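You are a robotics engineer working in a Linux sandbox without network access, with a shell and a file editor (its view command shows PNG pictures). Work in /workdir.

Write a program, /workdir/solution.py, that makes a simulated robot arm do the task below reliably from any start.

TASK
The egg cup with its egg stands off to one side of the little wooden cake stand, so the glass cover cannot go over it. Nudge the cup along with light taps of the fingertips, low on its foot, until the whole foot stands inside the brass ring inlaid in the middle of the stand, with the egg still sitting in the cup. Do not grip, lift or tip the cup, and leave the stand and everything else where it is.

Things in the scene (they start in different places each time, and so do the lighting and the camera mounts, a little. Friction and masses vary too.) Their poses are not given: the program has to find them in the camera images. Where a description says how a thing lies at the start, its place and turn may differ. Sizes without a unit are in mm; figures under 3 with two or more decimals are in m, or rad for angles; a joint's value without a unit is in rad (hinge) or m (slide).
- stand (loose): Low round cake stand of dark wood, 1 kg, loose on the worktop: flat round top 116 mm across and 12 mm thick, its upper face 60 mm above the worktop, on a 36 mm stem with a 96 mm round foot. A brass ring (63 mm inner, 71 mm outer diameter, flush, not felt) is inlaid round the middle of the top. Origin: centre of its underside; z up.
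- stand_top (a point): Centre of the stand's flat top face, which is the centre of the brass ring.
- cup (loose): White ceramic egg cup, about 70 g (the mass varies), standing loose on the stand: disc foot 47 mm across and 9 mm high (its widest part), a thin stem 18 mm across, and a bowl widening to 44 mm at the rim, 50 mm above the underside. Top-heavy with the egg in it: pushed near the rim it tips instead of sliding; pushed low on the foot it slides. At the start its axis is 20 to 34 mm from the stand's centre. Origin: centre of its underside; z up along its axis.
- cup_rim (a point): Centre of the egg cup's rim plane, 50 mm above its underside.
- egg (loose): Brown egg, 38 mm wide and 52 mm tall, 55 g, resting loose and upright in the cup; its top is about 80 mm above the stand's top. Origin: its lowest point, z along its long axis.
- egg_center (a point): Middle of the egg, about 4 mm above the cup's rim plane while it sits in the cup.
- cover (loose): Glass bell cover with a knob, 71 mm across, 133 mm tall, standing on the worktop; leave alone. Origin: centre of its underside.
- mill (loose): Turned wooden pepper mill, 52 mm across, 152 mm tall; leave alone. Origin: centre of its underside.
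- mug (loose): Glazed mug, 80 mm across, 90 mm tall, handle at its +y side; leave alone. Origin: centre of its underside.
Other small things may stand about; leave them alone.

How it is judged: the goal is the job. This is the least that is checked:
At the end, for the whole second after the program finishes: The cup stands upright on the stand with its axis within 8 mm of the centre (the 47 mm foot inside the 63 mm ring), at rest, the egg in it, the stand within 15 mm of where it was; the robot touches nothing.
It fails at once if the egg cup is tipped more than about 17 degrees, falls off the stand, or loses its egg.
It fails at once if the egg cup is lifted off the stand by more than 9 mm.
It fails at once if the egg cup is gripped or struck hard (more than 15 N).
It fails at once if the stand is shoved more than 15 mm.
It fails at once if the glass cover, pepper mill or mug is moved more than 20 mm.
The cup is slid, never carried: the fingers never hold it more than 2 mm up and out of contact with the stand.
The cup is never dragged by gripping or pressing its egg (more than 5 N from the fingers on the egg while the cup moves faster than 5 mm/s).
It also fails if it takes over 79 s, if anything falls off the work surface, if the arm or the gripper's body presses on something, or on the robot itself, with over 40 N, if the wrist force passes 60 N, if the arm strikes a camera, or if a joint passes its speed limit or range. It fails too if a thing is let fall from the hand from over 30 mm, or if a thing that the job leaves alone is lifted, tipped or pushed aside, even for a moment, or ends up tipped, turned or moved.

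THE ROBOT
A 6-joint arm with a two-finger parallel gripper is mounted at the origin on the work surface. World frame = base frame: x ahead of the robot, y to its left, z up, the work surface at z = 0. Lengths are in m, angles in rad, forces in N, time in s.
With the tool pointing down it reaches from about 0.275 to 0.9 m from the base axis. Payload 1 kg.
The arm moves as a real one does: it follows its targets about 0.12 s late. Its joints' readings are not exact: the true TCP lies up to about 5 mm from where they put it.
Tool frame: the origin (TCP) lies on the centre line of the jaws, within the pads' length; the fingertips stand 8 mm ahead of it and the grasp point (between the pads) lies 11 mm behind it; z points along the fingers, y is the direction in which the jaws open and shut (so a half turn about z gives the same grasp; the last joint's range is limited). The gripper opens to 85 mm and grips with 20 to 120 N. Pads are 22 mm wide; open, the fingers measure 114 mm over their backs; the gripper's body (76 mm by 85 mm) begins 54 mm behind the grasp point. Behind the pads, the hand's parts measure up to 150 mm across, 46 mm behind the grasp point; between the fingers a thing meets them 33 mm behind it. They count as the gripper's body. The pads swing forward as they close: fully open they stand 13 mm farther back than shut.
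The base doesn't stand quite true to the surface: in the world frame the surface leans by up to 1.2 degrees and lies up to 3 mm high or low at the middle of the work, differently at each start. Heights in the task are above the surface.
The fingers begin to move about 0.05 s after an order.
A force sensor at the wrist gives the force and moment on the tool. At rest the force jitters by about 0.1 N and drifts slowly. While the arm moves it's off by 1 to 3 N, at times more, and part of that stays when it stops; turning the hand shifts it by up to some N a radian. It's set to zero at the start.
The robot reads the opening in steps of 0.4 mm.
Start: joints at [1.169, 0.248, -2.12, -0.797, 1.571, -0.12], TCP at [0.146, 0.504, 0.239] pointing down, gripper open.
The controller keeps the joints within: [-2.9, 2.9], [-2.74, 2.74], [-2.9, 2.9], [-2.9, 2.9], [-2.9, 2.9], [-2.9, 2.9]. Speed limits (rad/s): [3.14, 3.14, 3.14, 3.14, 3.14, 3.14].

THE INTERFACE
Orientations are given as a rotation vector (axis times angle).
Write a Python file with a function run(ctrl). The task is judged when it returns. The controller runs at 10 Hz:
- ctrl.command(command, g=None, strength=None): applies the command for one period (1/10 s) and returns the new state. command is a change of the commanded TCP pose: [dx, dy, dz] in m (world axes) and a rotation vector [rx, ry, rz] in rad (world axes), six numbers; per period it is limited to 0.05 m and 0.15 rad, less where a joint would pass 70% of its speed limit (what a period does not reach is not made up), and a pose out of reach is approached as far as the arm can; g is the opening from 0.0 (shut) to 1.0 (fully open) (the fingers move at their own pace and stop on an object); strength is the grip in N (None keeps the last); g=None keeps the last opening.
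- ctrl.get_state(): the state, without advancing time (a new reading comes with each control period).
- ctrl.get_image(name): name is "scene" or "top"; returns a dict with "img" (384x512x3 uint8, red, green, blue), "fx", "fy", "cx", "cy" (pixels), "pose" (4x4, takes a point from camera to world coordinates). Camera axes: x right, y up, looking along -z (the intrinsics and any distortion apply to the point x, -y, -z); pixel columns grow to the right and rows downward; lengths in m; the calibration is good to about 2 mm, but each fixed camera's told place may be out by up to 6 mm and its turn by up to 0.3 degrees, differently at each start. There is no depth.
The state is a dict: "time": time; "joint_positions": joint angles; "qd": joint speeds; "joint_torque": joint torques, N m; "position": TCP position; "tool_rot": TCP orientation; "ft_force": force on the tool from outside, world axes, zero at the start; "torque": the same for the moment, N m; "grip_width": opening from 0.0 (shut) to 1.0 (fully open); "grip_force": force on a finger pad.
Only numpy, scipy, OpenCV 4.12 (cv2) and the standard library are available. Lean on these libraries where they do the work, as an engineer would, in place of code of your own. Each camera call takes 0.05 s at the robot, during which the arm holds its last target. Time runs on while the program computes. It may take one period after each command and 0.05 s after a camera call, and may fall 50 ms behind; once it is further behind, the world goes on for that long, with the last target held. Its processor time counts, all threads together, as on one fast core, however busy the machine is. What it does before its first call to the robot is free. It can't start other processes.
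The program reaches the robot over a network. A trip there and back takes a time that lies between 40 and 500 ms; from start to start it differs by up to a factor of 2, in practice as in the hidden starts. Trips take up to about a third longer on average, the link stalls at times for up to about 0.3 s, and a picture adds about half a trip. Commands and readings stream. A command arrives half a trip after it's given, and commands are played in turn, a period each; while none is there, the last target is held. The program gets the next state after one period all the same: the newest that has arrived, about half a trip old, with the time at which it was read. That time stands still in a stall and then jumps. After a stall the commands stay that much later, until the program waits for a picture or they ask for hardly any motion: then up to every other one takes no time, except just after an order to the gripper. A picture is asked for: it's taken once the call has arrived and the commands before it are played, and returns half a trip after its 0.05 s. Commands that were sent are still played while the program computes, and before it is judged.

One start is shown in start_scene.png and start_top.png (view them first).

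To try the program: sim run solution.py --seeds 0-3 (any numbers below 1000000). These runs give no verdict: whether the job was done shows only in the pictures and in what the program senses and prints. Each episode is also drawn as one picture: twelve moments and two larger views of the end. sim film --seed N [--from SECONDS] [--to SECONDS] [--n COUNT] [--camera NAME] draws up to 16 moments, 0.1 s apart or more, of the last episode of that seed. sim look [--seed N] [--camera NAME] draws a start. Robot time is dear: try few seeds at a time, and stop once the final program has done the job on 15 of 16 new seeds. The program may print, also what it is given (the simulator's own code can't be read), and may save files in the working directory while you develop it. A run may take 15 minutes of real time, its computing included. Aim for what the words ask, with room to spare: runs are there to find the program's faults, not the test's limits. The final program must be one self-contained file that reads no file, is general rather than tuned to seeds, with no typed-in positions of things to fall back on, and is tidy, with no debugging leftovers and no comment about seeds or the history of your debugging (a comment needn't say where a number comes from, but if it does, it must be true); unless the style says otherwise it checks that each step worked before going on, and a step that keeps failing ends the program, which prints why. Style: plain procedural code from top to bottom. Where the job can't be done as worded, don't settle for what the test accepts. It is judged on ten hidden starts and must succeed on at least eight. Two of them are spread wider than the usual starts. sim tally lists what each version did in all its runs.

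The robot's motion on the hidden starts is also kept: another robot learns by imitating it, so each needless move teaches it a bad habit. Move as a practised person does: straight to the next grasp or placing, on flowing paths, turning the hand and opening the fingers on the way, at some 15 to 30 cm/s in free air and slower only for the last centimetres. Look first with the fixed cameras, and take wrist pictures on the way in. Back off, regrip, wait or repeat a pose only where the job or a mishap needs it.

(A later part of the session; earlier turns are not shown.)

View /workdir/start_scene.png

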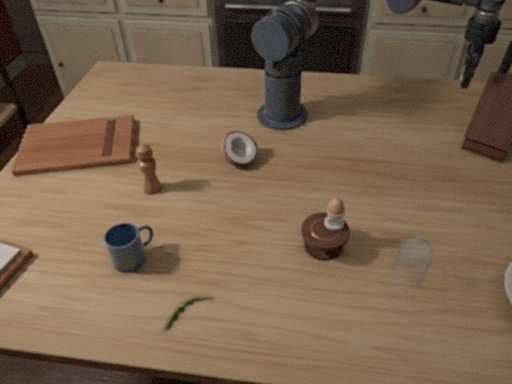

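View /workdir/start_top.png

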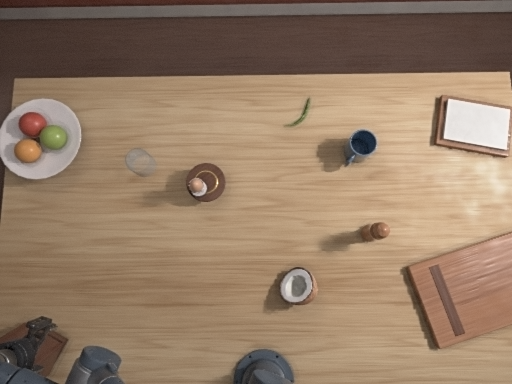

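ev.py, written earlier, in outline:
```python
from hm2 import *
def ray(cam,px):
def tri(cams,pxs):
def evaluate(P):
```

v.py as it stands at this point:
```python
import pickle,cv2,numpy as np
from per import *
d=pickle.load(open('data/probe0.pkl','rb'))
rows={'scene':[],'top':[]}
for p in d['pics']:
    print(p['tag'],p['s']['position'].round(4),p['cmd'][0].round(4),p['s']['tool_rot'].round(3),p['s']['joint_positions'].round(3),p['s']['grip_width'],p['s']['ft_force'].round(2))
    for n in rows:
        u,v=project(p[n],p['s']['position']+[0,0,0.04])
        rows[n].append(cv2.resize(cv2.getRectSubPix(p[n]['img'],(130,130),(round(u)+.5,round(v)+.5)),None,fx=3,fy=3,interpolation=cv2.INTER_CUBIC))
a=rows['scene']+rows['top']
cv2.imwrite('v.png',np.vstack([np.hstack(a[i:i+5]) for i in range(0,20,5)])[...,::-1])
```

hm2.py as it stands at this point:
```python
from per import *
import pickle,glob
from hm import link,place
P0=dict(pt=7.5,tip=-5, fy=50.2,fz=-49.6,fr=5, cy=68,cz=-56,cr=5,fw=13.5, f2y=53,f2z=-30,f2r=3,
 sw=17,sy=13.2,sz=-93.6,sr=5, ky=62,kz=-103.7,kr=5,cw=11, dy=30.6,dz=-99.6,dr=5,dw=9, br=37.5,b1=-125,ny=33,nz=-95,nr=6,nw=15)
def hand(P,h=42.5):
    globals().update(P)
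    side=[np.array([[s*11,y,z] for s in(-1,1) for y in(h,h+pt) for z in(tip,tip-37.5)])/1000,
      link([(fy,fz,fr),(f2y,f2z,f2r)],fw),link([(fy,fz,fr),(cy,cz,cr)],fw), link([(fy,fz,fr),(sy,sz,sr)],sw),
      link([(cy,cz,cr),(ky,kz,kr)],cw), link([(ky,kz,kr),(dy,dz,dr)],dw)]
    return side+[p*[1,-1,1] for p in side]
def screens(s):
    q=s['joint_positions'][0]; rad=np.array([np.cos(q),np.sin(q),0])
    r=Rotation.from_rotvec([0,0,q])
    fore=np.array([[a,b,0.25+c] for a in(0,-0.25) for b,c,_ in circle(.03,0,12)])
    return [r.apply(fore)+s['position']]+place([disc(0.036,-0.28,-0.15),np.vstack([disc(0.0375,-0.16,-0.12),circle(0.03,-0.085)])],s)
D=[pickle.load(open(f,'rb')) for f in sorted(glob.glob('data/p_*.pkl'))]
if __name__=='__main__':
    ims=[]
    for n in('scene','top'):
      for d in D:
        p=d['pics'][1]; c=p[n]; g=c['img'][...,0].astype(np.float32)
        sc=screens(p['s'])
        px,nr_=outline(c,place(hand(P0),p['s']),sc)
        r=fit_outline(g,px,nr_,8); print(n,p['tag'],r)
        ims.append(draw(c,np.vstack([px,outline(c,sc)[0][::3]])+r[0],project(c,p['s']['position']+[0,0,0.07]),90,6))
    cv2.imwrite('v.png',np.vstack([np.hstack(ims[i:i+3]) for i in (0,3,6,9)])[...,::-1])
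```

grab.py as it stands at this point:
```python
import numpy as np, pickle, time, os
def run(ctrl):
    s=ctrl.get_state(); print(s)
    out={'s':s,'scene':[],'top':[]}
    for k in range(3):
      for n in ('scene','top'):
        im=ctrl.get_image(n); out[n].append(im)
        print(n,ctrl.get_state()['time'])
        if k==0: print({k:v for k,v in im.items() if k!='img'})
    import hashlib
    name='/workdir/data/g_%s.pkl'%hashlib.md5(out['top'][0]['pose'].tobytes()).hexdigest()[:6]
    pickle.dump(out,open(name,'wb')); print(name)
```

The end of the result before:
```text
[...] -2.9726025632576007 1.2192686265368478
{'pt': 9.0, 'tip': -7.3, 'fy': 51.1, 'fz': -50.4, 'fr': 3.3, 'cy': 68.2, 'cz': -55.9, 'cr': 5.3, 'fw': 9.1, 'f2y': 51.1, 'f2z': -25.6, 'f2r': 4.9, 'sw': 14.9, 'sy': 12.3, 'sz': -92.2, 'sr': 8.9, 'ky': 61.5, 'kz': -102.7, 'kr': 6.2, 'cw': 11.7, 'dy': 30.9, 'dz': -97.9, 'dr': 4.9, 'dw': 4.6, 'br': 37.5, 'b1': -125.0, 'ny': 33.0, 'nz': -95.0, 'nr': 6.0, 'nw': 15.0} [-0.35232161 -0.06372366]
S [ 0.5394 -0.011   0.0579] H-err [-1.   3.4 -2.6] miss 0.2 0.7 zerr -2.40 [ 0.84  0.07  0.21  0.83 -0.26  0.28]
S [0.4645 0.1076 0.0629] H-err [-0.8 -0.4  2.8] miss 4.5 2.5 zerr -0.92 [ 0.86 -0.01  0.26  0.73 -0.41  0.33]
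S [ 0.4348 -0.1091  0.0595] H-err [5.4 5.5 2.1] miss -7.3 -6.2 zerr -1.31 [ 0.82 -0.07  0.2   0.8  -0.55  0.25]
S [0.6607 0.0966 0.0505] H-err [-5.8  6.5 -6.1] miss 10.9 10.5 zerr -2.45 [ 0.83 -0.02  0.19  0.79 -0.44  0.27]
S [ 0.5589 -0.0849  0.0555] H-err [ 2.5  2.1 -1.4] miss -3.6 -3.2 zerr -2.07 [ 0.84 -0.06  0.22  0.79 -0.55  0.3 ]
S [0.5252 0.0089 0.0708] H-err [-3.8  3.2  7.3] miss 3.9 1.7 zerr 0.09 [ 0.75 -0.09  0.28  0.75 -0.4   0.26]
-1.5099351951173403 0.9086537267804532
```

```bash
cd /workdir; cat > ev2.py <<'E'
from ev import *
P=pickle.load(open('P.pkl','rb'))
def solve(cams,spx,hpx,stand,hc,st=0.003,sr=0.003,sh=0.002,sz=0.003):
    def res(x):
        r=[x[3:6]/sh,[(stand[2]+x[2]-0.06)/sz]]
        for c,a,b,e in zip(cams,spx,hpx,x[6:].reshape(2,6)):
            pose=c['pose'].copy(); pose[:3,3]+=e[:3]; pose[:3,:3]=Rotation.from_rotvec(e[3:]).as_matrix()@pose[:3,:3]
            r+=[(project(dict(c,pose=pose),[stand+x[:3],hc+x[3:6]])-[a,b]).ravel()/0.12,e[:3]/st,e[3:]/sr]
        return np.concatenate(r)
    f=optimize.least_squares(res,np.zeros(18),x_scale=0.001)
    cov=np.linalg.inv(f.jac.T@f.jac); M=np.c_[np.eye(3),-np.eye(3),np.zeros((3,12))]
    return stand+f.x[:3]-f.x[3:6],2*f.cost,1000*np.sqrt(np.diag(M@cov@M.T))
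M=[]
for d in D:
    a=d['pics'][0]; st,cup,_=survey(a['top'])
    spx=[project(a['top'],st),see_stand(a['scene'],st,cup,12)[0]]
    p=d['pics'][1]; px=[]; hc=p['s']['position']+[0,0,0.07]
    for n in('top','scene'):
        c=p[n]; o=outline(c,place(hand(P),p['s']),screens(p['s'])); r=fit_outline(channel(c,0),*o,8); px.append(project(c,hc)+r[0])
    t=d['touch']; rot=Rotation.from_rotvec(t['tool_rot'])
    low=min((rot.apply([x,y,0.008])+t['position'])[2] for x in(-.011,.011) for y in(-.02,.02))
    M.append(([p['top'],p['scene']],spx,px,st,hc,low))
for kw in({},dict(st=.002),dict(st=.001),dict(sz=1),dict(sh=.001)):
    o=[solve(*m[:5],**kw) for m in M]; e=np.array([1000*(x[0][2]-m[5]) for x,m in zip(o,M)])
    print(kw,e.round(2),e.mean().round(2),e.std(ddof=1).round(2),[round(x[1],1) for x in o],o[0][2].round(2))
E
python3 ev2.py
```

```text
{} [-2.22 -1.04 -1.29 -1.13 -1.54 -0.77] -1.33 0.51 [np.float64(1.2), np.float64(3.0), np.float64(5.0), np.float64(7.2), np.float64(1.7), np.float64(7.2)] [0.7  0.6  1.15]
{'st': 0.002} [-2.12 -1.26 -1.35 -1.03 -1.52 -1.03] -1.38 0.41 [np.float64(1.5), np.float64(3.7), np.float64(6.2), np.float64(9.5), np.float64(2.0), np.float64(8.8)] [0.66 0.55 1.07]
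{'st': 0.001} [-2.01 -1.49 -1.41 -0.84 -1.5  -1.29] -1.42 0.38 [np.float64(1.9), np.float64(4.4), np.float64(7.3), np.float64(12.1), np.float64(2.4), np.float64(10.3)] [0.62 0.52 1.01]
{'sz': 1} [-2.11 -1.03 -1.78 -1.6  -2.07 -0.13] -1.45 0.76 [np.float64(1.2), np.float64(3.0), np.float64(4.4), np.float64(6.7), np.float64(1.0), np.float64(6.0)] [0.7  0.62 1.31]
{'sh': 0.001} [-2.19 -1.07 -1.43 -1.03 -1.63 -0.69] -1.34 0.53 [np.float64(1.5), np.float64(3.0), np.float64(6.0), np.float64(8.0), np.float64(2.0), np.float64(7.6)] [0.69 0.57 1.13]
```

```bash
cd /workdir; cat > v.py <<'E'
from hm2 import *
cv2.imwrite('v.png',np.vstack([np.hstack([d['pics'][1]['top']['img'] for d in D[i:i+3]]) for i in(0,3)])[...,::-1])
for d in D:
    L=d['log']; t=d['pics'][1]['s']['time']; i=max(k for k,l in enumerate(L) if l[2]['time']<t and k<60 and np.allclose(l[0][2],0.195))
    s0=d['pics'][0]['s']; s=d['pics'][1]['s']
    print('off',(1000*(s['position']-L[i][0]+s0['position']*0+L[0][0]*0)).round(1),'cmd0',(d['log'][0][0]+s['position']-L[i][0]).round(4),'gap err',(1000*(d['pics'][2]['s']['position']-d['pics'][2]['cmd'][0])).round(2),np.degrees((Rotation.from_rotvec(d['pics'][2]['s']['tool_rot'])*Rotation.from_rotvec(d['pics'][2]['cmd'][1]).inv()).as_rotvec()).round(2),d['pics'][2]['s']['grip_width']*85,d['pics'][2]['s']['ft_force'].round(1),s['ft_force'].round(1))
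    print('  ',[ (round(l[2]['time']-t,2),round(1000*np.linalg.norm(l[2]['position']-s['position']),1)) for l in L[i-2:i+1]], round(d['pics'][0]['s']['time'],2))
    F=np.array([l[2]['ft_force'] for l in L[:-25]]);print('  F',F.min(0).round(1),F.max(0).round(1))
E
python3 v.py
```

View /workdir/v.png

```text
off [0.7 1.5 4.2] cmd0 [0.147  0.5032 0.2392] gap err [0.06 0.14 0.02] [0.01 0.02 0.  ] 23.881615925058544 [-0.5  0.3  0. ] [-0.1 -0.8 -0.1]
   [(-1.17, np.float64(29.5)), (-1.07, np.float64(18.8)), (-0.97, np.float64(10.4))] 0.77
  F [-1.3 -1.5 -1. ] [1.1 1.  1.8]
off [1.7 4.  3.9] cmd0 [0.1474 0.503  0.2391] gap err [0.05 0.01 0.03] [-0.   -0.01  0.01] 23.881615925058544 [-0.2 -0.4  0.1] [ 0.5 -0.3 -0.1]
   [(-0.91, np.float64(9.8)), (-0.82, np.float64(4.0)), (-0.71, np.float64(0.9))] 0.59
  F [-0.9 -1.8 -2.1] [1.4 1.5 1.4]
off [0.5 1.3 1.2] cmd0 [0.1467 0.5032 0.2392] gap err [ 0.06 -0.09  0.19] [-0.02 -0.02 -0.  ] 23.881615925058544 [-0.8 -0.2 -0.2] [-0.4 -0.4  0.1]
   [(-1.1, np.float64(11.1)), (-1.0, np.float64(5.2)), (-0.9, np.float64(1.7))] 0.74
  F [-1.6 -1.5 -1.5] [1.6 2.  1.8]
off [1.8 4.  4. ] cmd0 [0.1472 0.5036 0.2392] gap err [ 0.01  0.01 -0.02] [-0.  0.  0.] 23.881615925058544 [-0.5 -0.1  0.1] [-0.6  0.1  0.2]
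   [(-1.14, np.float64(13.8)), (-1.04, np.float64(6.9)), (-0.97, np.float64(3.4))] 0.79
  F [-1.8 -2.  -1.6] [1.2 1.8 2. ]
off [1.8 4.4 6.9] cmd0 [0.1468 0.5034 0.2392] gap err [-0.02  0.08 -0.1 ] [0.   0.01 0.  ] 23.881615925058544 [-0.2  0.  -0.6] [ 0.1 -0.1 -0.4]
   [(-1.28, np.float64(17.0)), (-1.16, np.float64(8.5)), (-1.05, np.float64(3.3))] 0.88
  F [-2.3 -1.6 -2.7] [1.1 0.6 0.8]
off [1.8 4.  4. ] cmd0 [0.1471 0.5031 0.2392] gap err [0.09 0.08 0.  ] [0.01 0.02 0.  ] 23.881615925058544 [ 0.1  0.6 -0.4] [ 0.3  0.5 -0.1]
   [(-1.09, np.float64(14.4)), (-1.09, np.float64(14.4)), (-0.84, np.float64(1.3))] 0.7
  F [-1.1 -0.9 -1.2] [1.8 2.5 1.3]
```

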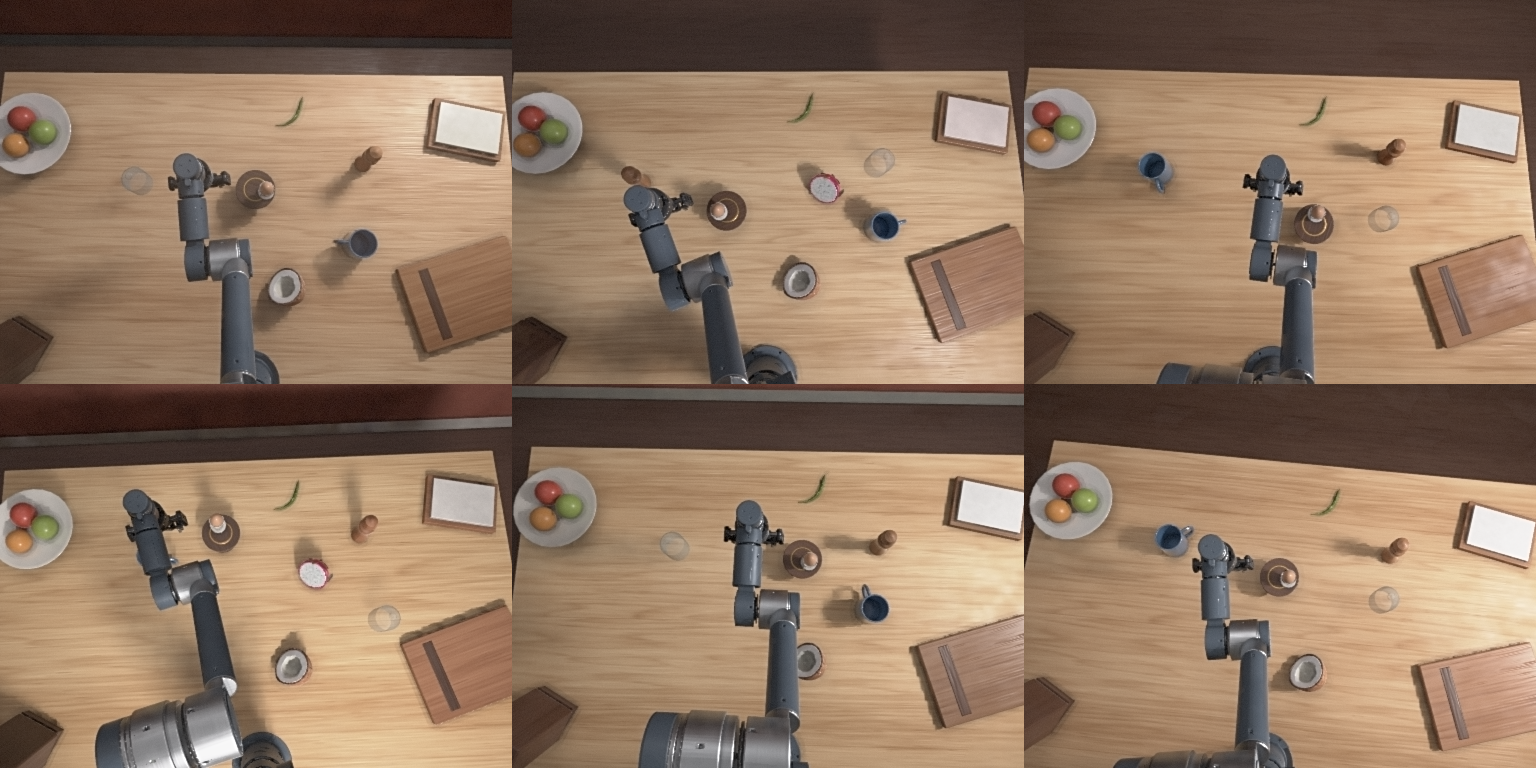

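```bash
cd /workdir; cat > solution.py <<'E'
"""Nudge the egg cup into the brass ring with light fingertip taps on its foot.

1. Find the stand and the cup by fitting their outlines to the camera pictures.
2. On the way in, find the open hand in both cameras too. That places the stand
   in the arm's own coordinates, whatever the errors of cameras and joints.
3. Lower the fingertips behind the foot and tap it to the middle of the ring.
4. Lift the hand aside and check from above; correct the cup only if needed.

A hand pose is six numbers: TCP x, y, z, lean about world x and y, and yaw.
"""
import cv2
import numpy as np
from scipy import ndimage, optimize
from scipy.spatial.transform import Rotation

PERIOD = 0.1
UP = np.array([0.0, 0.0, 1.0])
RED, BLUE = 0, 2

STAND_R, STAND_H = 0.058, 0.060
FOOT_R, FOOT_H = 0.0235, 0.009
FULL_OPENING, TIP_AHEAD, PAD_HALF_WIDTH = 0.085, 0.008, 0.011

GAP = 0.024              # both fingertips meet the foot, so it cannot veer off
LEAN = np.radians(6)     # keeps the fingers clear of the bowl and the egg
TIP_CLEARANCE = 0.003    # of the fingertips above the stand
HEIGHT_TRIM = 0.0013     # the stand's top is felt this much higher than it is seen
STANDOFF = 0.006         # behind the foot when the fingertips come down
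TAP, EASE_OFF = 0.010, 0.0025
TRAVEL_Z = 0.195         # the fingertips pass over the pepper mill
SPEED, TURN_RATE = 0.21, 1.0   # means over a stroke, m/s and rad/s
BLOCKED_FORCE = 3.0      # far more than it takes to slide the cup
GOOD_ENOUGH = 0.0045     # the foot is inside the ring up to 8 mm off centre
TRIES = 3


class StepFailed(Exception):
    """A step did not work and the job cannot go on."""


# Shapes: each is a list of convex parts, and each part an array of points.

def circle(radius, z, count=48):
    angle = np.arange(count) * 2 * np.pi / count
    return np.c_[radius * np.cos(angle), radius * np.sin(angle), np.full(count, z)]


def turned(*rings):
    """A part turned about z, from its (radius, z) rings."""
    return np.vstack([circle(radius, z) for radius, z in rings])


def link(half_width, *pins):
    """A finger link round its (y, z, radius) pins, given in mm in the tool frame."""
    return np.array([[x, y + dy, z + dz] for y, z, radius in pins
                     for dy, dz, _ in circle(radius, 0, 12)
                     for x in (-half_width, half_width)]) / 1000


STAND = [turned((STAND_R, 0), (STAND_R, -0.012)),      # origin: centre of the top face
         turned((0.048, -0.050), (0.048, -STAND_H))]
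CUP = [turned((FOOT_R, 0), (FOOT_R, FOOT_H)),
       turned((0.009, 0), (0.009, 0.030)),
       turned((0.011, 0.024), (0.019, 0.036), (0.022, 0.050)),
       turned(*[(0.019 * np.cos(a), 0.054 + 0.026 * np.sin(a)) for a in np.linspace(0, 1.5, 6)])]
OPEN_FINGER = [np.array([[x, y, z] for x in (-11, 11) for y in (42.5, 51.5) for z in (-7.3, -44.8)]) / 1000,
               link(9.1, (51.1, -50.4, 3.3), (51.1, -25.6, 4.9)),
               link(9.1, (51.1, -50.4, 3.3), (68.2, -55.9, 5.3)),
               link(14.9, (51.1, -50.4, 3.3), (12.3, -92.2, 8.9)),
               link(11.7, (68.2, -55.9, 5.3), (61.5, -102.7, 6.2)),
               link(4.6, (61.5, -102.7, 6.2), (30.9, -97.9, 4.9))]
FINGERS = OPEN_FINGER + [part * [1, -1, 1] for part in OPEN_FINGER]
FINGERS_MIDDLE = 0.07 * UP                             # from the TCP, hand pointing down
WRIST = [turned((0.036, -0.28), (0.036, -0.15)),
         turned((0.0375, -0.16), (0.0375, -0.12), (0.030, -0.085))]
FOREARM = [np.array([[x, y, 0.25 + z] for x in (0, -0.25) for y, z, _ in circle(0.03, 0, 12)])]


def placed(shape, position, rotvec=(0, 0, 0)):
    rotation = Rotation.from_rotvec(rotvec)
    return [rotation.apply(part) + position for part in shape]


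# Cameras and outline fitting.

def project(cam, points):
    p = (np.asarray(points) - cam["pose"][:3, 3]) @ cam["pose"][:3, :3]
    return np.stack([cam["cx"] - cam["fx"] * p[..., 0] / p[..., 2],
                     cam["cy"] + cam["fy"] * p[..., 1] / p[..., 2]], axis=-1)


def at_stand_height(cam, pixel):
    eye = cam["pose"][:3, 3]
    ray = cam["pose"][:3, :3] @ [(pixel[0] - cam["cx"]) / cam["fx"], (cam["cy"] - pixel[1]) / cam["fy"], -1]
    return eye + ray * (STAND_H - eye[2]) / ray[2]


def channel(cam, colour):
    return cam["img"][..., colour].astype(np.float32)


def sample(image, pixels):
    return cv2.remap(image, pixels.astype(np.float32), None, cv2.INTER_LINEAR,
                     borderMode=cv2.BORDER_REPLICATE)


def silhouette(cam, part):
    """Corners, outward side normals and side lengths of a part in the picture."""
    corners = cv2.convexHull(project(cam, part).astype(np.float32))[:, 0].astype(float)
    sides = np.roll(corners, -1, axis=0) - corners
    lengths = np.linalg.norm(sides, axis=1) + 1e-9
    return corners, sides[:, ::-1] * [1, -1] / lengths[:, None], lengths


def outside(polygon, pixels):
    """How far the pixels lie outside a silhouette; negative inside."""
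    corners, normals, _ = polygon
    return (pixels @ normals.T - (corners * normals).sum(axis=1)).max(axis=1)


def outline(cam, shape, hidden_by=()):
    """Points a pixel apart along the visible outline of a shape, and their normals."""
    polygons = [silhouette(cam, part) for part in shape]
    screens = [silhouette(cam, part) for part in hidden_by]
    all_pixels, all_normals = [], []
    for polygon in polygons:
        corners, side_normals, lengths = polygon
        ends = np.cumsum(lengths)
        along = np.arange(0, ends[-1])
        side = np.searchsorted(ends, along, side="right")
        normals = side_normals[side]
        pixels = corners[side] + normals[:, ::-1] * [-1, 1] * (along - ends[side] + lengths[side])[:, None]
        visible = np.ones(len(pixels), bool)
        for other in polygons:
            if other is not polygon:
                visible &= (outside(other, pixels) > 0) & (outside(other, pixels + 2.5 * normals) > 0)
        for screen in screens:
            visible &= outside(screen, pixels) > 2
        all_pixels.append(pixels[visible])
        all_normals.append(normals[visible])
    return np.vstack(all_pixels), np.vstack(all_normals)


def nearest_edges(grey, pixels, normals):
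    """Distance along each normal to the steepest dark-to-light edge, and its weight."""
    steps = np.arange(-2.5, 2.51, 0.25)
    profiles = sample(grey, pixels[:, None] + steps[:, None] * normals[:, None])
    slopes = 4 * ndimage.gaussian_filter1d(profiles, 2.0, axis=1, order=1, mode="nearest")
    best = slopes[:, 3:-3].argmax(axis=1) + 3
    before, peak, after = (slopes[np.arange(len(best)), best + k] for k in (-1, 0, 1))
    is_peak = (peak > before) & (peak > after)
    refinement = 0.125 * (before - after) / np.minimum(before - 2 * peak + after, -1e-6)
    return steps[best] + refinement * is_peak, np.clip((peak - 4) / 10, 0, 1) * is_peak


def fit_outline(grey, pixels, normals, reach):
    """Shift an outline onto a dark thing; returns the shift and the share that lies on edges."""
    if len(pixels) < 12:
        return np.zeros(2), 0.0
    span = np.arange(-reach, reach + 1)
    shifts = np.stack(np.meshgrid(span, span), axis=-1).reshape(-1, 1, 2)
    rise = sample(grey, pixels + shifts + normals) - sample(grey, pixels + shifts - normals)
    shift = shifts[np.clip(rise, -10, 40).mean(axis=1).argmax(), 0]
    design = np.c_[normals, np.ones(len(pixels))]      # the third unknown takes up the blur
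    for _ in range(3):
        distance, weight = nearest_edges(grey, pixels + shift, normals)
        fit = optimize.least_squares(lambda x: np.r_[weight * (design @ x - distance), x[2]],
                                     np.zeros(3), loss="cauchy", f_scale=0.35).x
        shift = shift + fit[:2]
    return shift, np.mean((weight > 0.3) & (np.abs(design @ fit - distance) < 0.6))


# Finding things.

def stand_candidates(top):
    """The places that look most like a dark brown disc of the stand's size, best first."""
    cell = 0.003
    grid = np.stack(np.meshgrid(np.arange(0.2, 0.95, cell), np.arange(-0.55, 0.55, cell), [STAND_H]),
                    axis=-1)[:, :, 0]
    plan = np.log(sample(top["img"].astype(np.float32), project(top, grid)) + 10)
    plan = cv2.GaussianBlur(plan, (0, 0), 0.7)
    red, blue = plan[..., RED], plan[..., BLUE]
    layers = ((red, STAND_R + 0.008), (red, STAND_R - 0.006), (np.maximum(red, blue + 0.2), STAND_R - 0.015))
    score = np.zeros_like(red)
    for direction in circle(1 / cell, 0, 32)[:, :2]:
        table, edge, wood = (np.roll(layer, np.round(-radius * direction).astype(int), axis=(1, 0))
                             for layer, radius in layers)
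        score += np.clip(table - np.maximum(edge, wood), -0.1, 0.4)
    score[cv2.blur(red - blue, (21, 21)) < 0.1] = 0
    peaks = (score == ndimage.maximum_filter(score, 21)) & (score > 0)
    return grid[peaks][np.argsort(-score[peaks])[:3]]


def stand_pixel(cam, stand, cup, reach):
    """Where the centre of the stand's top is in a picture, and how well its outline fits."""
    cup_parts = [] if cup is None else placed(CUP, cup)
    shift, match = fit_outline(channel(cam, RED), *outline(cam, placed(STAND, stand), cup_parts), reach)
    return project(cam, stand) + shift, match


def brightest_disc(top, stand):
    """A first guess at the cup: the brightest foot-sized patch on the stand."""
    span = np.arange(-0.040, 0.0401, 0.002)
    offsets = np.array([[x, y, 0] for x in span for y in span if np.hypot(x, y) < 0.041])
    spots = offsets[:, None] + np.vstack([circle(0.019, FOOT_H, 24), circle(0.010, FOOT_H, 12)])
    brightness = sample(cv2.GaussianBlur(channel(top, BLUE), (0, 0), 0.8), project(top, stand + spots))
    on_stand = np.linalg.norm(spots[..., :2], axis=-1) < STAND_R - 0.003
    return stand + offsets[np.where(on_stand, brightness, np.median(brightness)).mean(axis=1).argmax()]


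def fit_cup(top, stand, cup):
    """Fit the part of the cup's outline that shows against the dark stand."""
    pixels, normals = outline(top, placed(CUP, cup))
    on_stand = outside(silhouette(top, STAND[0] + stand), pixels) < -1.5
    shift, match = fit_outline(-channel(top, BLUE), pixels[on_stand], normals[on_stand], 3)
    return at_stand_height(top, project(top, cup) + shift), match


def find_stand_and_cup(ctrl, near=None):
    """The top picture, and the stand and the cup as that camera places them."""
    for _ in range(TRIES):
        top = ctrl.get_image("top")
        for stand in stand_candidates(top) if near is None else [near]:
            stand = at_stand_height(top, stand_pixel(top, stand, None, 4)[0])
            cup, _ = fit_cup(top, stand, brightest_disc(top, stand))
            pixel, stand_match = stand_pixel(top, stand, cup, 1)
            stand = at_stand_height(top, pixel)
            cup, cup_match = fit_cup(top, stand, cup)
            if stand_match > 0.6 and cup_match > 0.55:
                return top, stand, cup
    raise StepFailed("the top camera does not show the cup upright on the stand")


def find_stand_from_the_side(ctrl, stand, cup):
    for _ in range(TRIES):
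        scene = ctrl.get_image("scene")
        pixel, match = stand_pixel(scene, stand, cup, 14)
        if match > 0.45:
            return scene, pixel
    raise StepFailed("the scene camera does not show the stand")


def hand_pixel(cam, state):
    """Where the middle of the open fingers is in a picture, and how well their outline fits."""
    tcp, turn = state["position"], state["tool_rot"]
    arm = placed(WRIST, tcp, turn) + placed(FOREARM, tcp, state["joint_positions"][0] * UP)
    shift, match = fit_outline(channel(cam, RED), *outline(cam, placed(FINGERS, tcp, turn), arm), 9)
    return project(cam, tcp + FINGERS_MIDDLE) + shift, match


def triangulate(cams, stand_pixels, hand_pixels, stand, tcp):
    """The stand's top in the arm's coordinates, and the chi-square of that solution.

    Solves for the errors of the stand's place, of the TCP reading and of both camera poses.
    """
    spreads = np.r_[0.05, 0.05, 0.003, [0.002] * 3, ([0.0025] * 3 + [0.003] * 3) * 2]
    pixel_noise = 0.12

    def residuals(errors):
        points = [stand + errors[:3], tcp + FINGERS_MIDDLE + errors[3:6]]
        terms = [errors / spreads]
        for cam, error, *seen in zip(cams, errors[6:].reshape(2, 6), stand_pixels, hand_pixels):
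            pose = cam["pose"].copy()
            pose[:3, 3] += error[:3]
            pose[:3, :3] = Rotation.from_rotvec(error[3:]).as_matrix() @ pose[:3, :3]
            terms.append((project(dict(cam, pose=pose), points) - seen).ravel() / pixel_noise)
        return np.concatenate(terms)

    fit = optimize.least_squares(residuals, np.zeros(len(spreads)), x_scale=0.001)
    return stand + fit.x[:3] - fit.x[3:6] + HEIGHT_TRIM * UP, 2 * fit.cost


# Moving.

def orientation(pose):
    return Rotation.from_rotvec([pose[3], pose[4], 0]) * Rotation.from_euler("xz", [np.pi, pose[5]])


def arm_yaw(position):
    """The hand's yaw when the jaws lie across the arm; the wrist is offset 63 mm to its side."""
    return np.arctan2(position[1], position[0]) - np.arcsin(0.063 / np.hypot(*position[:2]))


def beside(stand, distance, radius):
    """A point at travel height, the given distance round to the left of the stand."""
    bearing = np.arctan2(stand[1], stand[0]) + distance / radius
    return np.array([radius * np.cos(bearing), radius * np.sin(bearing), TRAVEL_Z])


def shift_by(vector):
    return np.r_[vector, 0, 0, 0]


def duration(change):
    return max(np.linalg.norm(change[:3]) / SPEED, abs(change[5]) / TURN_RATE, 0.8)


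def move(ctrl, pose, strokes, opening=None, rest_force=None):
    """Play overlapping smooth strokes (start, duration, change), keeping `pose` up to date.

    Given the force at rest, it stops and returns False if the hand meets something firm.
    """
    origin = pose.copy()
    end = max(start + length for start, length, _ in strokes)
    for step in range(1, int(np.ceil(end / PERIOD - 1e-6)) + 1):
        target = origin.copy()
        for start, length, change in strokes:
            phase = np.clip((step * PERIOD - start) / length, 0, 1)
            target += (phase - np.sin(2 * np.pi * phase) / (2 * np.pi)) * change
        turn = (orientation(target) * orientation(pose).inv()).as_rotvec()
        state = ctrl.command(np.r_[target[:3] - pose[:3], turn], g=opening)
        pose[:] = target
        if rest_force is not None and np.linalg.norm(state["ft_force"] - rest_force) > BLOCKED_FORCE:
            return False
    return True


def hold(ctrl, periods):
    for _ in range(periods):
        ctrl.command(np.zeros(6))


def arrive(ctrl, pose):
    """Wait until the readings show the hand at its target; False if it does not get there."""
    for _ in range(20):
        state = ctrl.command(np.zeros(6))
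        if np.linalg.norm(state["position"] - pose[:3]) < 0.0006:
            return True
    return False


# The steps of the job.

def viewing_poses(cams, stand):
    """Poses on the way to the stand, best first, with plain worktop behind the fingers."""
    reach = np.hypot(*stand[:2])
    points = np.vstack(FINGERS)[::4]
    reds = [channel(cam, RED) for cam in cams]
    darkness = [np.clip(0.8 - red / np.median(red[::4, ::4]), 0, None) for red in reds]
    poses, costs = [], []
    for distance in (0.12, 0.15, 0.18, 0.21):
        for outward in (-0.06, -0.03, 0, 0.03, 0.06, 0.09):
            position = beside(stand, distance, np.clip(reach + outward, 0.40, 0.70))
            pose = np.r_[position, 0, 0, arm_yaw(position)]
            fingers = (orientation(pose).apply(points) + position)[None]
            clutter = sum(sample(dark, project(cam, fingers)).mean() for cam, dark in zip(cams, darkness))
            poses.append(pose)
            costs.append(np.linalg.norm((position - stand)[:2]) + 0.5 * abs(outward) + clutter)
    return [poses[i] for i in np.argsort(costs)]


def locate_stand_for_arm(ctrl, pose, cams, stand_pixels, stand):
    """Bring the open hand near the stand and measure the one against the other."""
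    for target in viewing_poses(cams, stand)[:TRIES]:
        move(ctrl, pose, [(0, duration(target - pose), target - pose)], opening=1.0)
        hold(ctrl, 2)
        views = [ctrl.get_image("top"), ctrl.get_image("scene")]
        state = ctrl.get_state()
        pose[:3] = state["position"]
        pixels, matches = zip(*[hand_pixel(view, state) for view in views])
        centre, chi_square = triangulate(views, stand_pixels, pixels, stand, state["position"])
        print(f"hand outline matches {matches[0]:.2f} (top) and {matches[1]:.2f} (scene), "
              f"chi-square {chi_square:.1f}")
        if min(matches) > 0.5 and chi_square < 35:
            return centre
    raise StepFailed("the cameras do not show the hand clearly beside the stand")


def pushing_pose(cup, back):
    """The pose in which the leading corners of both fingertips just touch the cup's foot."""
    across_arm = arm_yaw(cup)
    yaw = across_arm + (np.arctan2(back[1], back[0]) - across_arm + np.pi / 2) % np.pi - np.pi / 2
    behind = np.sqrt(FOOT_R ** 2 - (GAP / 2) ** 2) + PAD_HALF_WIDTH * np.cos(LEAN) + TIP_AHEAD * np.sin(LEAN)
    above = TIP_CLEARANCE + PAD_HALF_WIDTH * np.sin(LEAN) + TIP_AHEAD * np.cos(LEAN)
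    return np.r_[cup + behind * back + above * UP, LEAN * np.cross(UP, back)[:2], yaw]


def come_down(ctrl, pose, target):
    """Swing over, turning and narrowing the hand, and sink; True if it arrives touching nothing."""
    free_force = ctrl.get_state()["ft_force"]
    down = shift_by((target[2] - pose[2]) * UP)
    over = target - pose - down
    swing = max(duration(over), 1.0)
    move(ctrl, pose, [(0, swing, over), (swing - 0.45, 1.3, down)], opening=GAP / FULL_OPENING)
    if not arrive(ctrl, pose):
        return False
    state = ctrl.get_state()
    return (state["ft_force"][2] - free_force[2] < BLOCKED_FORCE
            and abs(state["grip_width"] * FULL_OPENING - GAP) < 0.002)


def tap_along(ctrl, pose, back, standoff, distance):
    """Tap the cup forward by the distance, easing off between taps; False if something blocks it."""
    count = int(np.ceil(distance / TAP))
    forward = shift_by(-back)
    strokes, start, run_up = [], 0.0, standoff
    for tap in range(count):
        if tap > 0:
            strokes.append((start, 0.3, -EASE_OFF * forward))
            start, run_up = start + 0.3, EASE_OFF
        travel = run_up + distance / count
        length = max(0.6, travel / 0.02)
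        strokes.append((start, length, travel * forward))
        start += length
    if not move(ctrl, pose, strokes, rest_force=ctrl.get_state()["ft_force"]):
        return False
    hold(ctrl, 1)
    return True


def lift_away(ctrl, pose, back, centre):
    """Draw back from the foot, rise, and swing out of the top camera's view of the stand."""
    draw_back = 0.008 * back
    rise = (TRAVEL_Z - pose[2]) * UP
    aside = shift_by(beside(centre, 0.16, np.hypot(*centre[:2])) - pose[:3] - draw_back - rise)
    move(ctrl, pose, [(0, 0.5, shift_by(draw_back)), (0.15, 0.9, shift_by(rise)),
                      (0.7, duration(aside), aside)])


def centre_the_cup(ctrl):
    top, stand, cup = find_stand_and_cup(ctrl)
    scene, side_pixel = find_stand_from_the_side(ctrl, stand, cup)
    offset = cup - stand
    print(f"stand at {stand[:2].round(3)} m, cup {(1000 * offset[:2]).round(1)} mm off its centre")
    if np.linalg.norm(offset) < GOOD_ENOUGH:
        return

    state = ctrl.get_state()
    pose = np.r_[state["position"], 0, 0, state["joint_positions"][0] - state["joint_positions"][5]]
    centre = locate_stand_for_arm(ctrl, pose, [top, scene], [project(top, stand), side_pixel], stand)

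    standoff = STANDOFF
    for _ in range(TRIES):
        distance = np.linalg.norm(offset)
        back = offset / distance
        entry = pushing_pose(centre + offset, back) + shift_by(standoff * back)
        tapped = come_down(ctrl, pose, entry) and tap_along(ctrl, pose, back, standoff, distance)
        lift_away(ctrl, pose, back, centre)

        _, stand_now, cup = find_stand_and_cup(ctrl, near=stand)
        offset, stand_shift, stand = cup - stand_now, stand_now - stand, stand_now
        print(f"cup now {(1000 * offset[:2]).round(1)} mm off centre, "
              f"stand moved {1000 * np.linalg.norm(stand_shift):.1f} mm")
        if np.linalg.norm(offset) < GOOD_ENOUGH:
            return

        centre = centre + stand_shift
        standoff = STANDOFF + 0.004
        if not tapped:
            print("the fingertips were blocked; aiming a little higher and farther back")
            centre = centre + 0.002 * UP
        elif np.linalg.norm(offset) < standoff:
            centre = centre - offset       # the cup stopped where the arm took the centre to be
    raise StepFailed(f"the cup is still {1000 * np.linalg.norm(offset):.1f} mm off centre after {TRIES} tries")


def run(ctrl):
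    try:
        centre_the_cup(ctrl)
        print("done: the cup's foot stands inside the ring")
    except StepFailed as reason:
        print(f"stopped: {reason}")
E
cat > mkdev.sh <<'E'
sed 's/^def run(ctrl)/def run0(ctrl)/' solution.py > dev.py
cat >> dev.py <<'F'
import pickle,hashlib
class Rec:
    def __init__(s,c): s.c=c; s.log=[]; s.pics=[]
    def command(s,cmd,g=None,strength=None):
        st=s.c.command(cmd,g=g); s.log.append((np.array(cmd),st)); return st
    def get_state(s): return s.c.get_state()
    def get_image(s,n):
        im=s.c.get_image(n); s.pics.append((n,im,s.c.get_state())); return im
def run(ctrl):
    r=Rec(ctrl); run0(r); r.get_image('scene')
    name='/workdir/data/r_%s.pkl'%hashlib.md5(r.pics[0][1]['pose'].tobytes()).hexdigest()[:6]
    pickle.dump((r.log,r.pics),open(name,'wb')); print(name)
F
E
sh mkdev.sh
cat > off.py <<'E'
from solution import *
import pickle,glob,time
class C:
    def __init__(s,d): s.d=d
    def get_image(s,n): return s.d[n]
for f in sorted(glob.glob('data/p_*.pkl')):
    d=pickle.load(open(f,'rb')); c=C(d['pics'][0]); t=time.process_time()
    top,st,cup=find_stand_and_cup(c); sc,sp=find_stand_from_the_side(c,st,cup); t1=time.process_time()
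    vp=viewing_poses([top,sc],st); t2=time.process_time()
    p=d['pics'][1]; v=[p['top'],p['scene']]
    px,m=zip(*[hand_pixel(x,p['s']) for x in v]); ce,chi=triangulate(v,[project(top,st),sp],px,st,p['s']['position'])
    tt=d['touch']; rot=Rotation.from_rotvec(tt['tool_rot'])
    low=min((rot.apply([x,y,0.008])+tt['position'])[2] for x in(-.011,.011) for y in(-.02,.02))
    print(st.round(3),(vp[0][:3]-st).round(3),np.round(m,2),round(chi,1),round(1000*(ce[2]-low),2),np.round([t1-t,t2-t1,time.process_time()-t2],2))
E
python3 off.py
```

```text
[ 0.539 -0.011  0.06 ] [-0.011  0.119  0.135] [0.84 0.83] 1.4 -0.87 [0.19 0.01 0.1 ]
[0.465 0.11  0.06 ] [-0.102  0.097  0.135] [0.86 0.73] 3.1 0.12 [0.18 0.01 0.1 ]
[ 0.435 -0.113  0.06 ] [0.074 0.104 0.135] [0.81 0.8 ] 5.6 -0.05 [0.21 0.01 0.11]
[0.658 0.101 0.06 ] [-0.029  0.116  0.135] [0.82 0.79] 8.3 0.26 [0.19 0.01 0.11]
[ 0.558 -0.086  0.06 ] [0.006 0.12  0.135] [0.84 0.8 ] 1.9 -0.24 [0.19 0.01 0.11]
[0.527 0.011 0.06 ] [-0.016  0.119  0.135] [0.77 0.76] 7.9 0.4 [0.21 0.01 0.11]
```

```bash
cd /workdir; sim run dev.py --seeds 6-8
```

```text
seed 6: ran (27.87 s, 0.07 s of it while the program computed)
  peaks (forces smoothed over 0.04 s; joint_speed as a share of its limit): {'wrist_N': 2.09, 'joint_speed': 0.57}
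  printed:
    stand at [ 0.539 -0.011] m, cup [ -5.9 -31.2] mm off its centre
    hand outline matches 0.84 (top) and 0.82 (scene), chi-square 2.3
    cup now [-4.8 -1.2] mm off centre, stand moved 0.2 mm
    cup now [ 5.9 -0.4] mm off centre, stand moved 0.1 mm
    cup now [0.4 0.4] mm off centre, stand moved 0.1 mm
    done: the cup's foot stands inside the ring
    /workdir/data/r_59743e.pkl
seed 7: ran (13.34 s, 0.08 s of it while the program computed)
  peaks (forces smoothed over 0.04 s; joint_speed as a share of its limit): {'wrist_N': 1.97, 'joint_speed': 0.27}
  printed:
    stand at [0.567 0.077] m, cup [-24.3  -4.3] mm off its centre
    hand outline matches 0.83 (top) and 0.86 (scene), chi-square 6.1
    cup now [ 0.3 -0.7] mm off centre, stand moved 0.2 mm
    done: the cup's foot stands inside the ring
    /workdir/data/r_294f84.pkl
seed 8: ran (14.54 s, 0.09 s of it while the program computed)
  peaks (forces smoothed over 0.04 s; joint_speed as a share of its limit): {'wrist_N': 3.71, 'joint_speed': 0.26}
  printed:
    stand at [0.521 0.119] m, cup [32.   1.2] mm off its centre
    hand outline matches 0.82 (top) and 0.85 (scene), chi-square 1.8
    cup now [ 1.9 -0.8] mm off centre, stand moved 0.1 mm
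    done: the cup's foot stands inside the ring
    /workdir/data/r_d6fe35.pkl
seed 6 drawn, picture: /workdir/pics/film_12_6.png
seed 7 drawn, picture: /workdir/pics/film_12_7.png
seed 8 drawn, picture: /workdir/pics/film_12_8.png
3 run
```

View /workdir/pics/film_12_6.png

```bash
cd /workdir; sim film --seed 6 --from 6.5 --to 11 --n 16; cat > lg.py <<'E'
import pickle,sys,numpy as np
log,pics=pickle.load(open('data/r_%s.pkl'%sys.argv[1],'rb'))
for c,s in log:
    if s['position'][2]<0.085 and s['time']<float(sys.argv[2]): print('%.2f'%s['time'],(1000*s['position']).round(1),s['ft_force'].round(1),s['tool_rot'].round(3),round(s['grip_width']*85,1))
E
python3 lg.py 59743e 12
```

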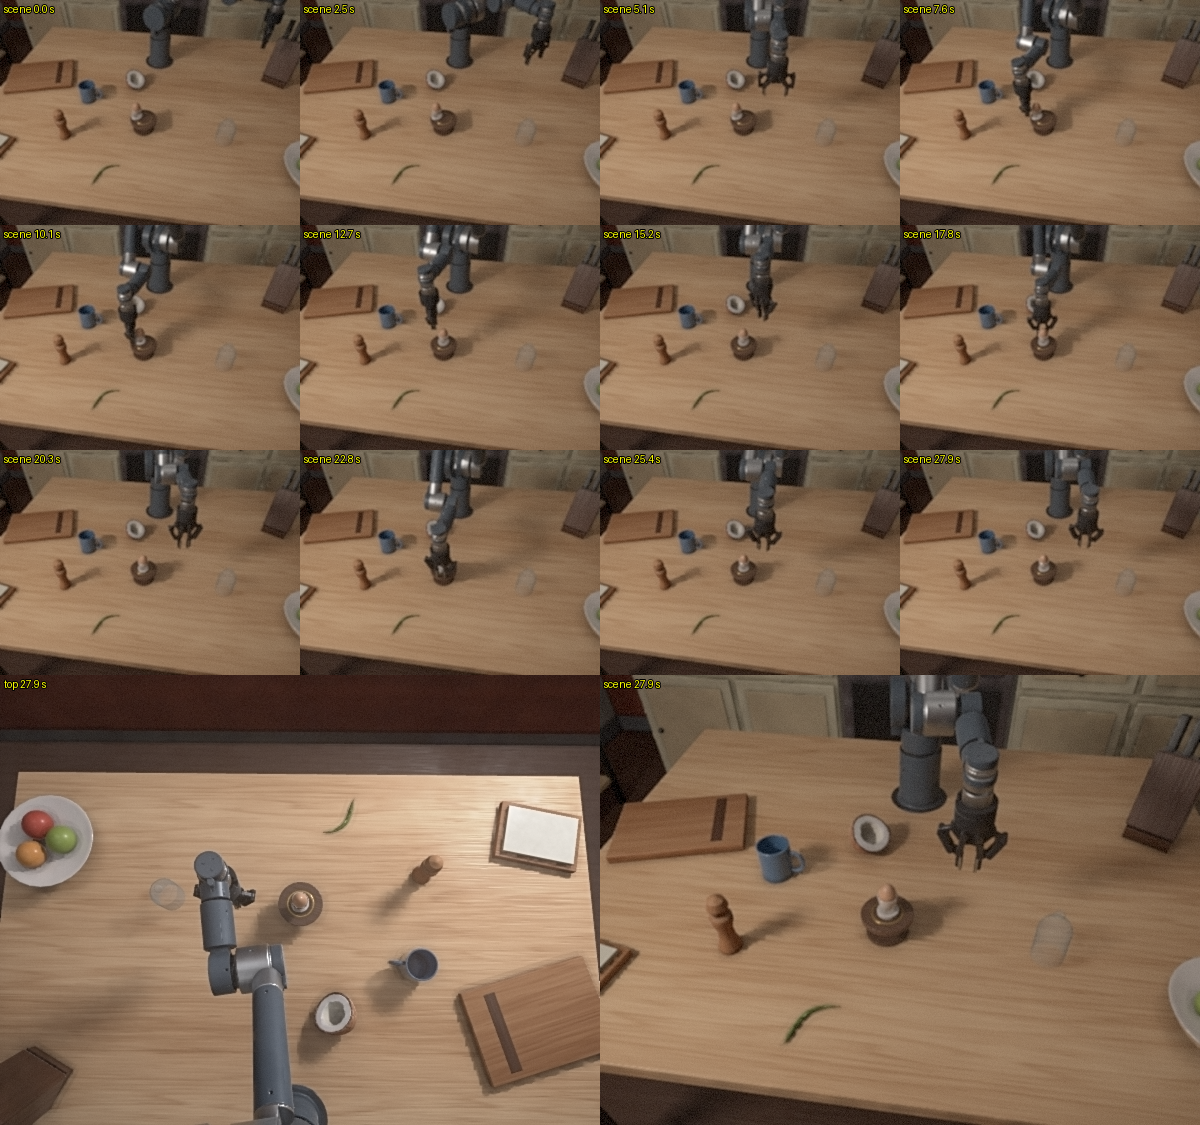

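```text
picture: /workdir/pics/part_0_6.png
7.47 [528.2 -83.2  84.5] [ 0.3 -1.8 -0.9] [-2.182  2.154  0.097] 23.9
7.56 [528.1 -83.   78.9] [-0.6 -2.  -0.9] [-2.182  2.153  0.096] 23.9
7.67 [527.9 -83.   75.7] [-0.  -1.1 -0.1] [-2.181  2.153  0.094] 23.9
7.78 [528.  -82.9  75.1] [-0.1 -1.1  0.3] [-2.181  2.152  0.092] 23.9
7.87 [527.9 -82.9  75.1] [-0.3 -1.   0.5] [-2.181  2.152  0.092] 23.9
7.97 [527.7 -82.8  75. ] [-0.5 -1.1  0.3] [-2.181  2.152  0.092] 23.9
8.07 [527.6 -82.8  74.9] [-0.5 -1.3 -0. ] [-2.181  2.152  0.092] 23.9
8.17 [527.5 -82.7  74.7] [-0.5 -1.   0.3] [-2.181  2.152  0.093] 23.9
8.26 [527.5 -82.7  74.7] [-0.3 -1.2  0.1] [-2.181  2.152  0.093] 23.9
8.38 [527.4 -82.7  74.6] [-0.4 -1.1  0.2] [-2.181  2.152  0.093] 23.9
8.47 [527.4 -82.7  74.5] [-0.4 -1.1  0.3] [-2.181  2.152  0.093] 23.9
8.57 [527.4 -82.7  74.5] [-0.4 -0.9  0.3] [-2.181  2.152  0.093] 23.9
8.66 [527.4 -82.7  74.5] [-0.6 -1.4  0.3] [-2.179  2.155  0.093] 23.9
8.77 [528.  -79.9  74.5] [-0.6 -1.3  0.4] [-2.178  2.155  0.093] 23.9
8.88 [528.8 -75.7  74.6] [-0.5 -1.6  0.3] [-2.179  2.154  0.093] 23.9
8.96 [529.3 -72.5  74.5] [-0.5 -1.1 -0. ] [-2.18   2.153  0.093] 23.9
9.07 [529.7 -69.9  74.5] [ 0.  -1.4  0.1] [-2.181  2.152  0.093] 23.9
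9.17 [529.8 -69.3  74.5] [-0.2 -1.5  0.1] [-2.181  2.152  0.093] 23.9
9.28 [529.9 -69.4  74.5] [-0.2 -1.7 -0. ] [-2.181  2.152  0.093] 23.9
9.37 [529.9 -69.4  74.5] [-0.2 -1.8 -0. ] [-2.183  2.151  0.093] 23.9
9.45 [529.8 -69.5  74.5] [-0.2 -1.4 -0.2] [-2.183  2.149  0.094] 23.9
9.57 [529.8 -69.7  74.5] [-0.4 -1.5  0. ] [-2.183  2.15   0.094] 23.9
9.68 [529.7 -69.8  74.5] [-0.4 -1.5 -0. ] [-2.181  2.152  0.094] 23.9
9.77 [530.  -68.2  74.5] [-0.4 -1.8 -0. ] [-2.179  2.155  0.094] 23.9
9.87 [530.5 -65.   74.4] [-0.6 -1.  -0.2] [-2.18   2.154  0.094] 23.9
9.97 [530.8 -62.5  74.3] [-0.6 -1.  -0.2] [-2.181  2.153  0.094] 23.9
10.07 [530.9 -61.7  74.3] [-0.6 -1.1  0.4] [-2.181  2.153  0.094] 23.9
10.18 [530.9 -61.7  74.3] [-0.4 -1.2  0.3] [-2.181  2.153  0.095] 23.9
10.28 [530.9 -61.7  74.3] [-0.3 -1.1  0.2] [-2.183  2.151  0.094] 23.9
10.35 [530.9 -61.7  74.3] [-0.7 -1.   0.1] [-2.184  2.15   0.094] 23.9
10.46 [530.9 -61.8  74.3] [-0.6 -1.  -0. ] [-2.183  2.15   0.095] 23.9
10.57 [530.9 -61.8  74.3] [-0.4 -1.4  0.1] [-2.181  2.152  0.095] 23.9
10.68 [531.2 -60.   74.3] [-0.5 -2.  -0.1] [-2.179  2.155  0.095] 23.9
10.78 [531.6 -56.8  74.2] [-0.7 -1.9 -0.3] [-2.18   2.154  0.095] 23.9
10.88 [532.2 -54.6  74.3] [-0.4 -1.7  0.2] [-2.181  2.153  0.095] 23.9
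10.97 [532.5 -53.9  74.3] [-0.7 -1.7 -0.1] [-2.181  2.153  0.095] 23.9
11.07 [532.6 -53.9  74.4] [-0.8 -1.6 -0. ] [-2.181  2.153  0.094] 23.9
11.18 [532.6 -53.9  74.3] [-0.6 -1.8  0.1] [-2.183  2.151  0.094] 23.9
11.28 [532.6 -53.9  74.4] [-0.9 -1.5  0.1] [-2.184  2.15   0.094] 23.9
11.38 [532.6 -54.1  74.4] [-0.6 -1.5  0. ] [-2.183  2.15   0.094] 23.9
11.47 [532.7 -54.1  74.4] [-0.8 -1.4  0.4] [-2.181  2.152  0.094] 23.9
11.57 [533.2 -52.4  74.6] [-0.3 -2.  -0.4] [-2.179  2.154  0.093] 23.9
11.67 [533.9 -49.5  74.7] [ 0.1 -1.8  0.2] [-2.179  2.154  0.093] 23.9
11.78 [534.3 -47.   74.6] [-0.2 -1.4  0.4] [-2.18   2.153  0.093] 23.9
11.88 [534.4 -46.1  74.6] [-0.4 -1.4  0.2] [-2.181  2.152  0.093] 23.9
11.97 [534.4 -45.9  74.6] [-0.7 -1.6  0.1] [-2.181  2.152  0.093] 23.9
```

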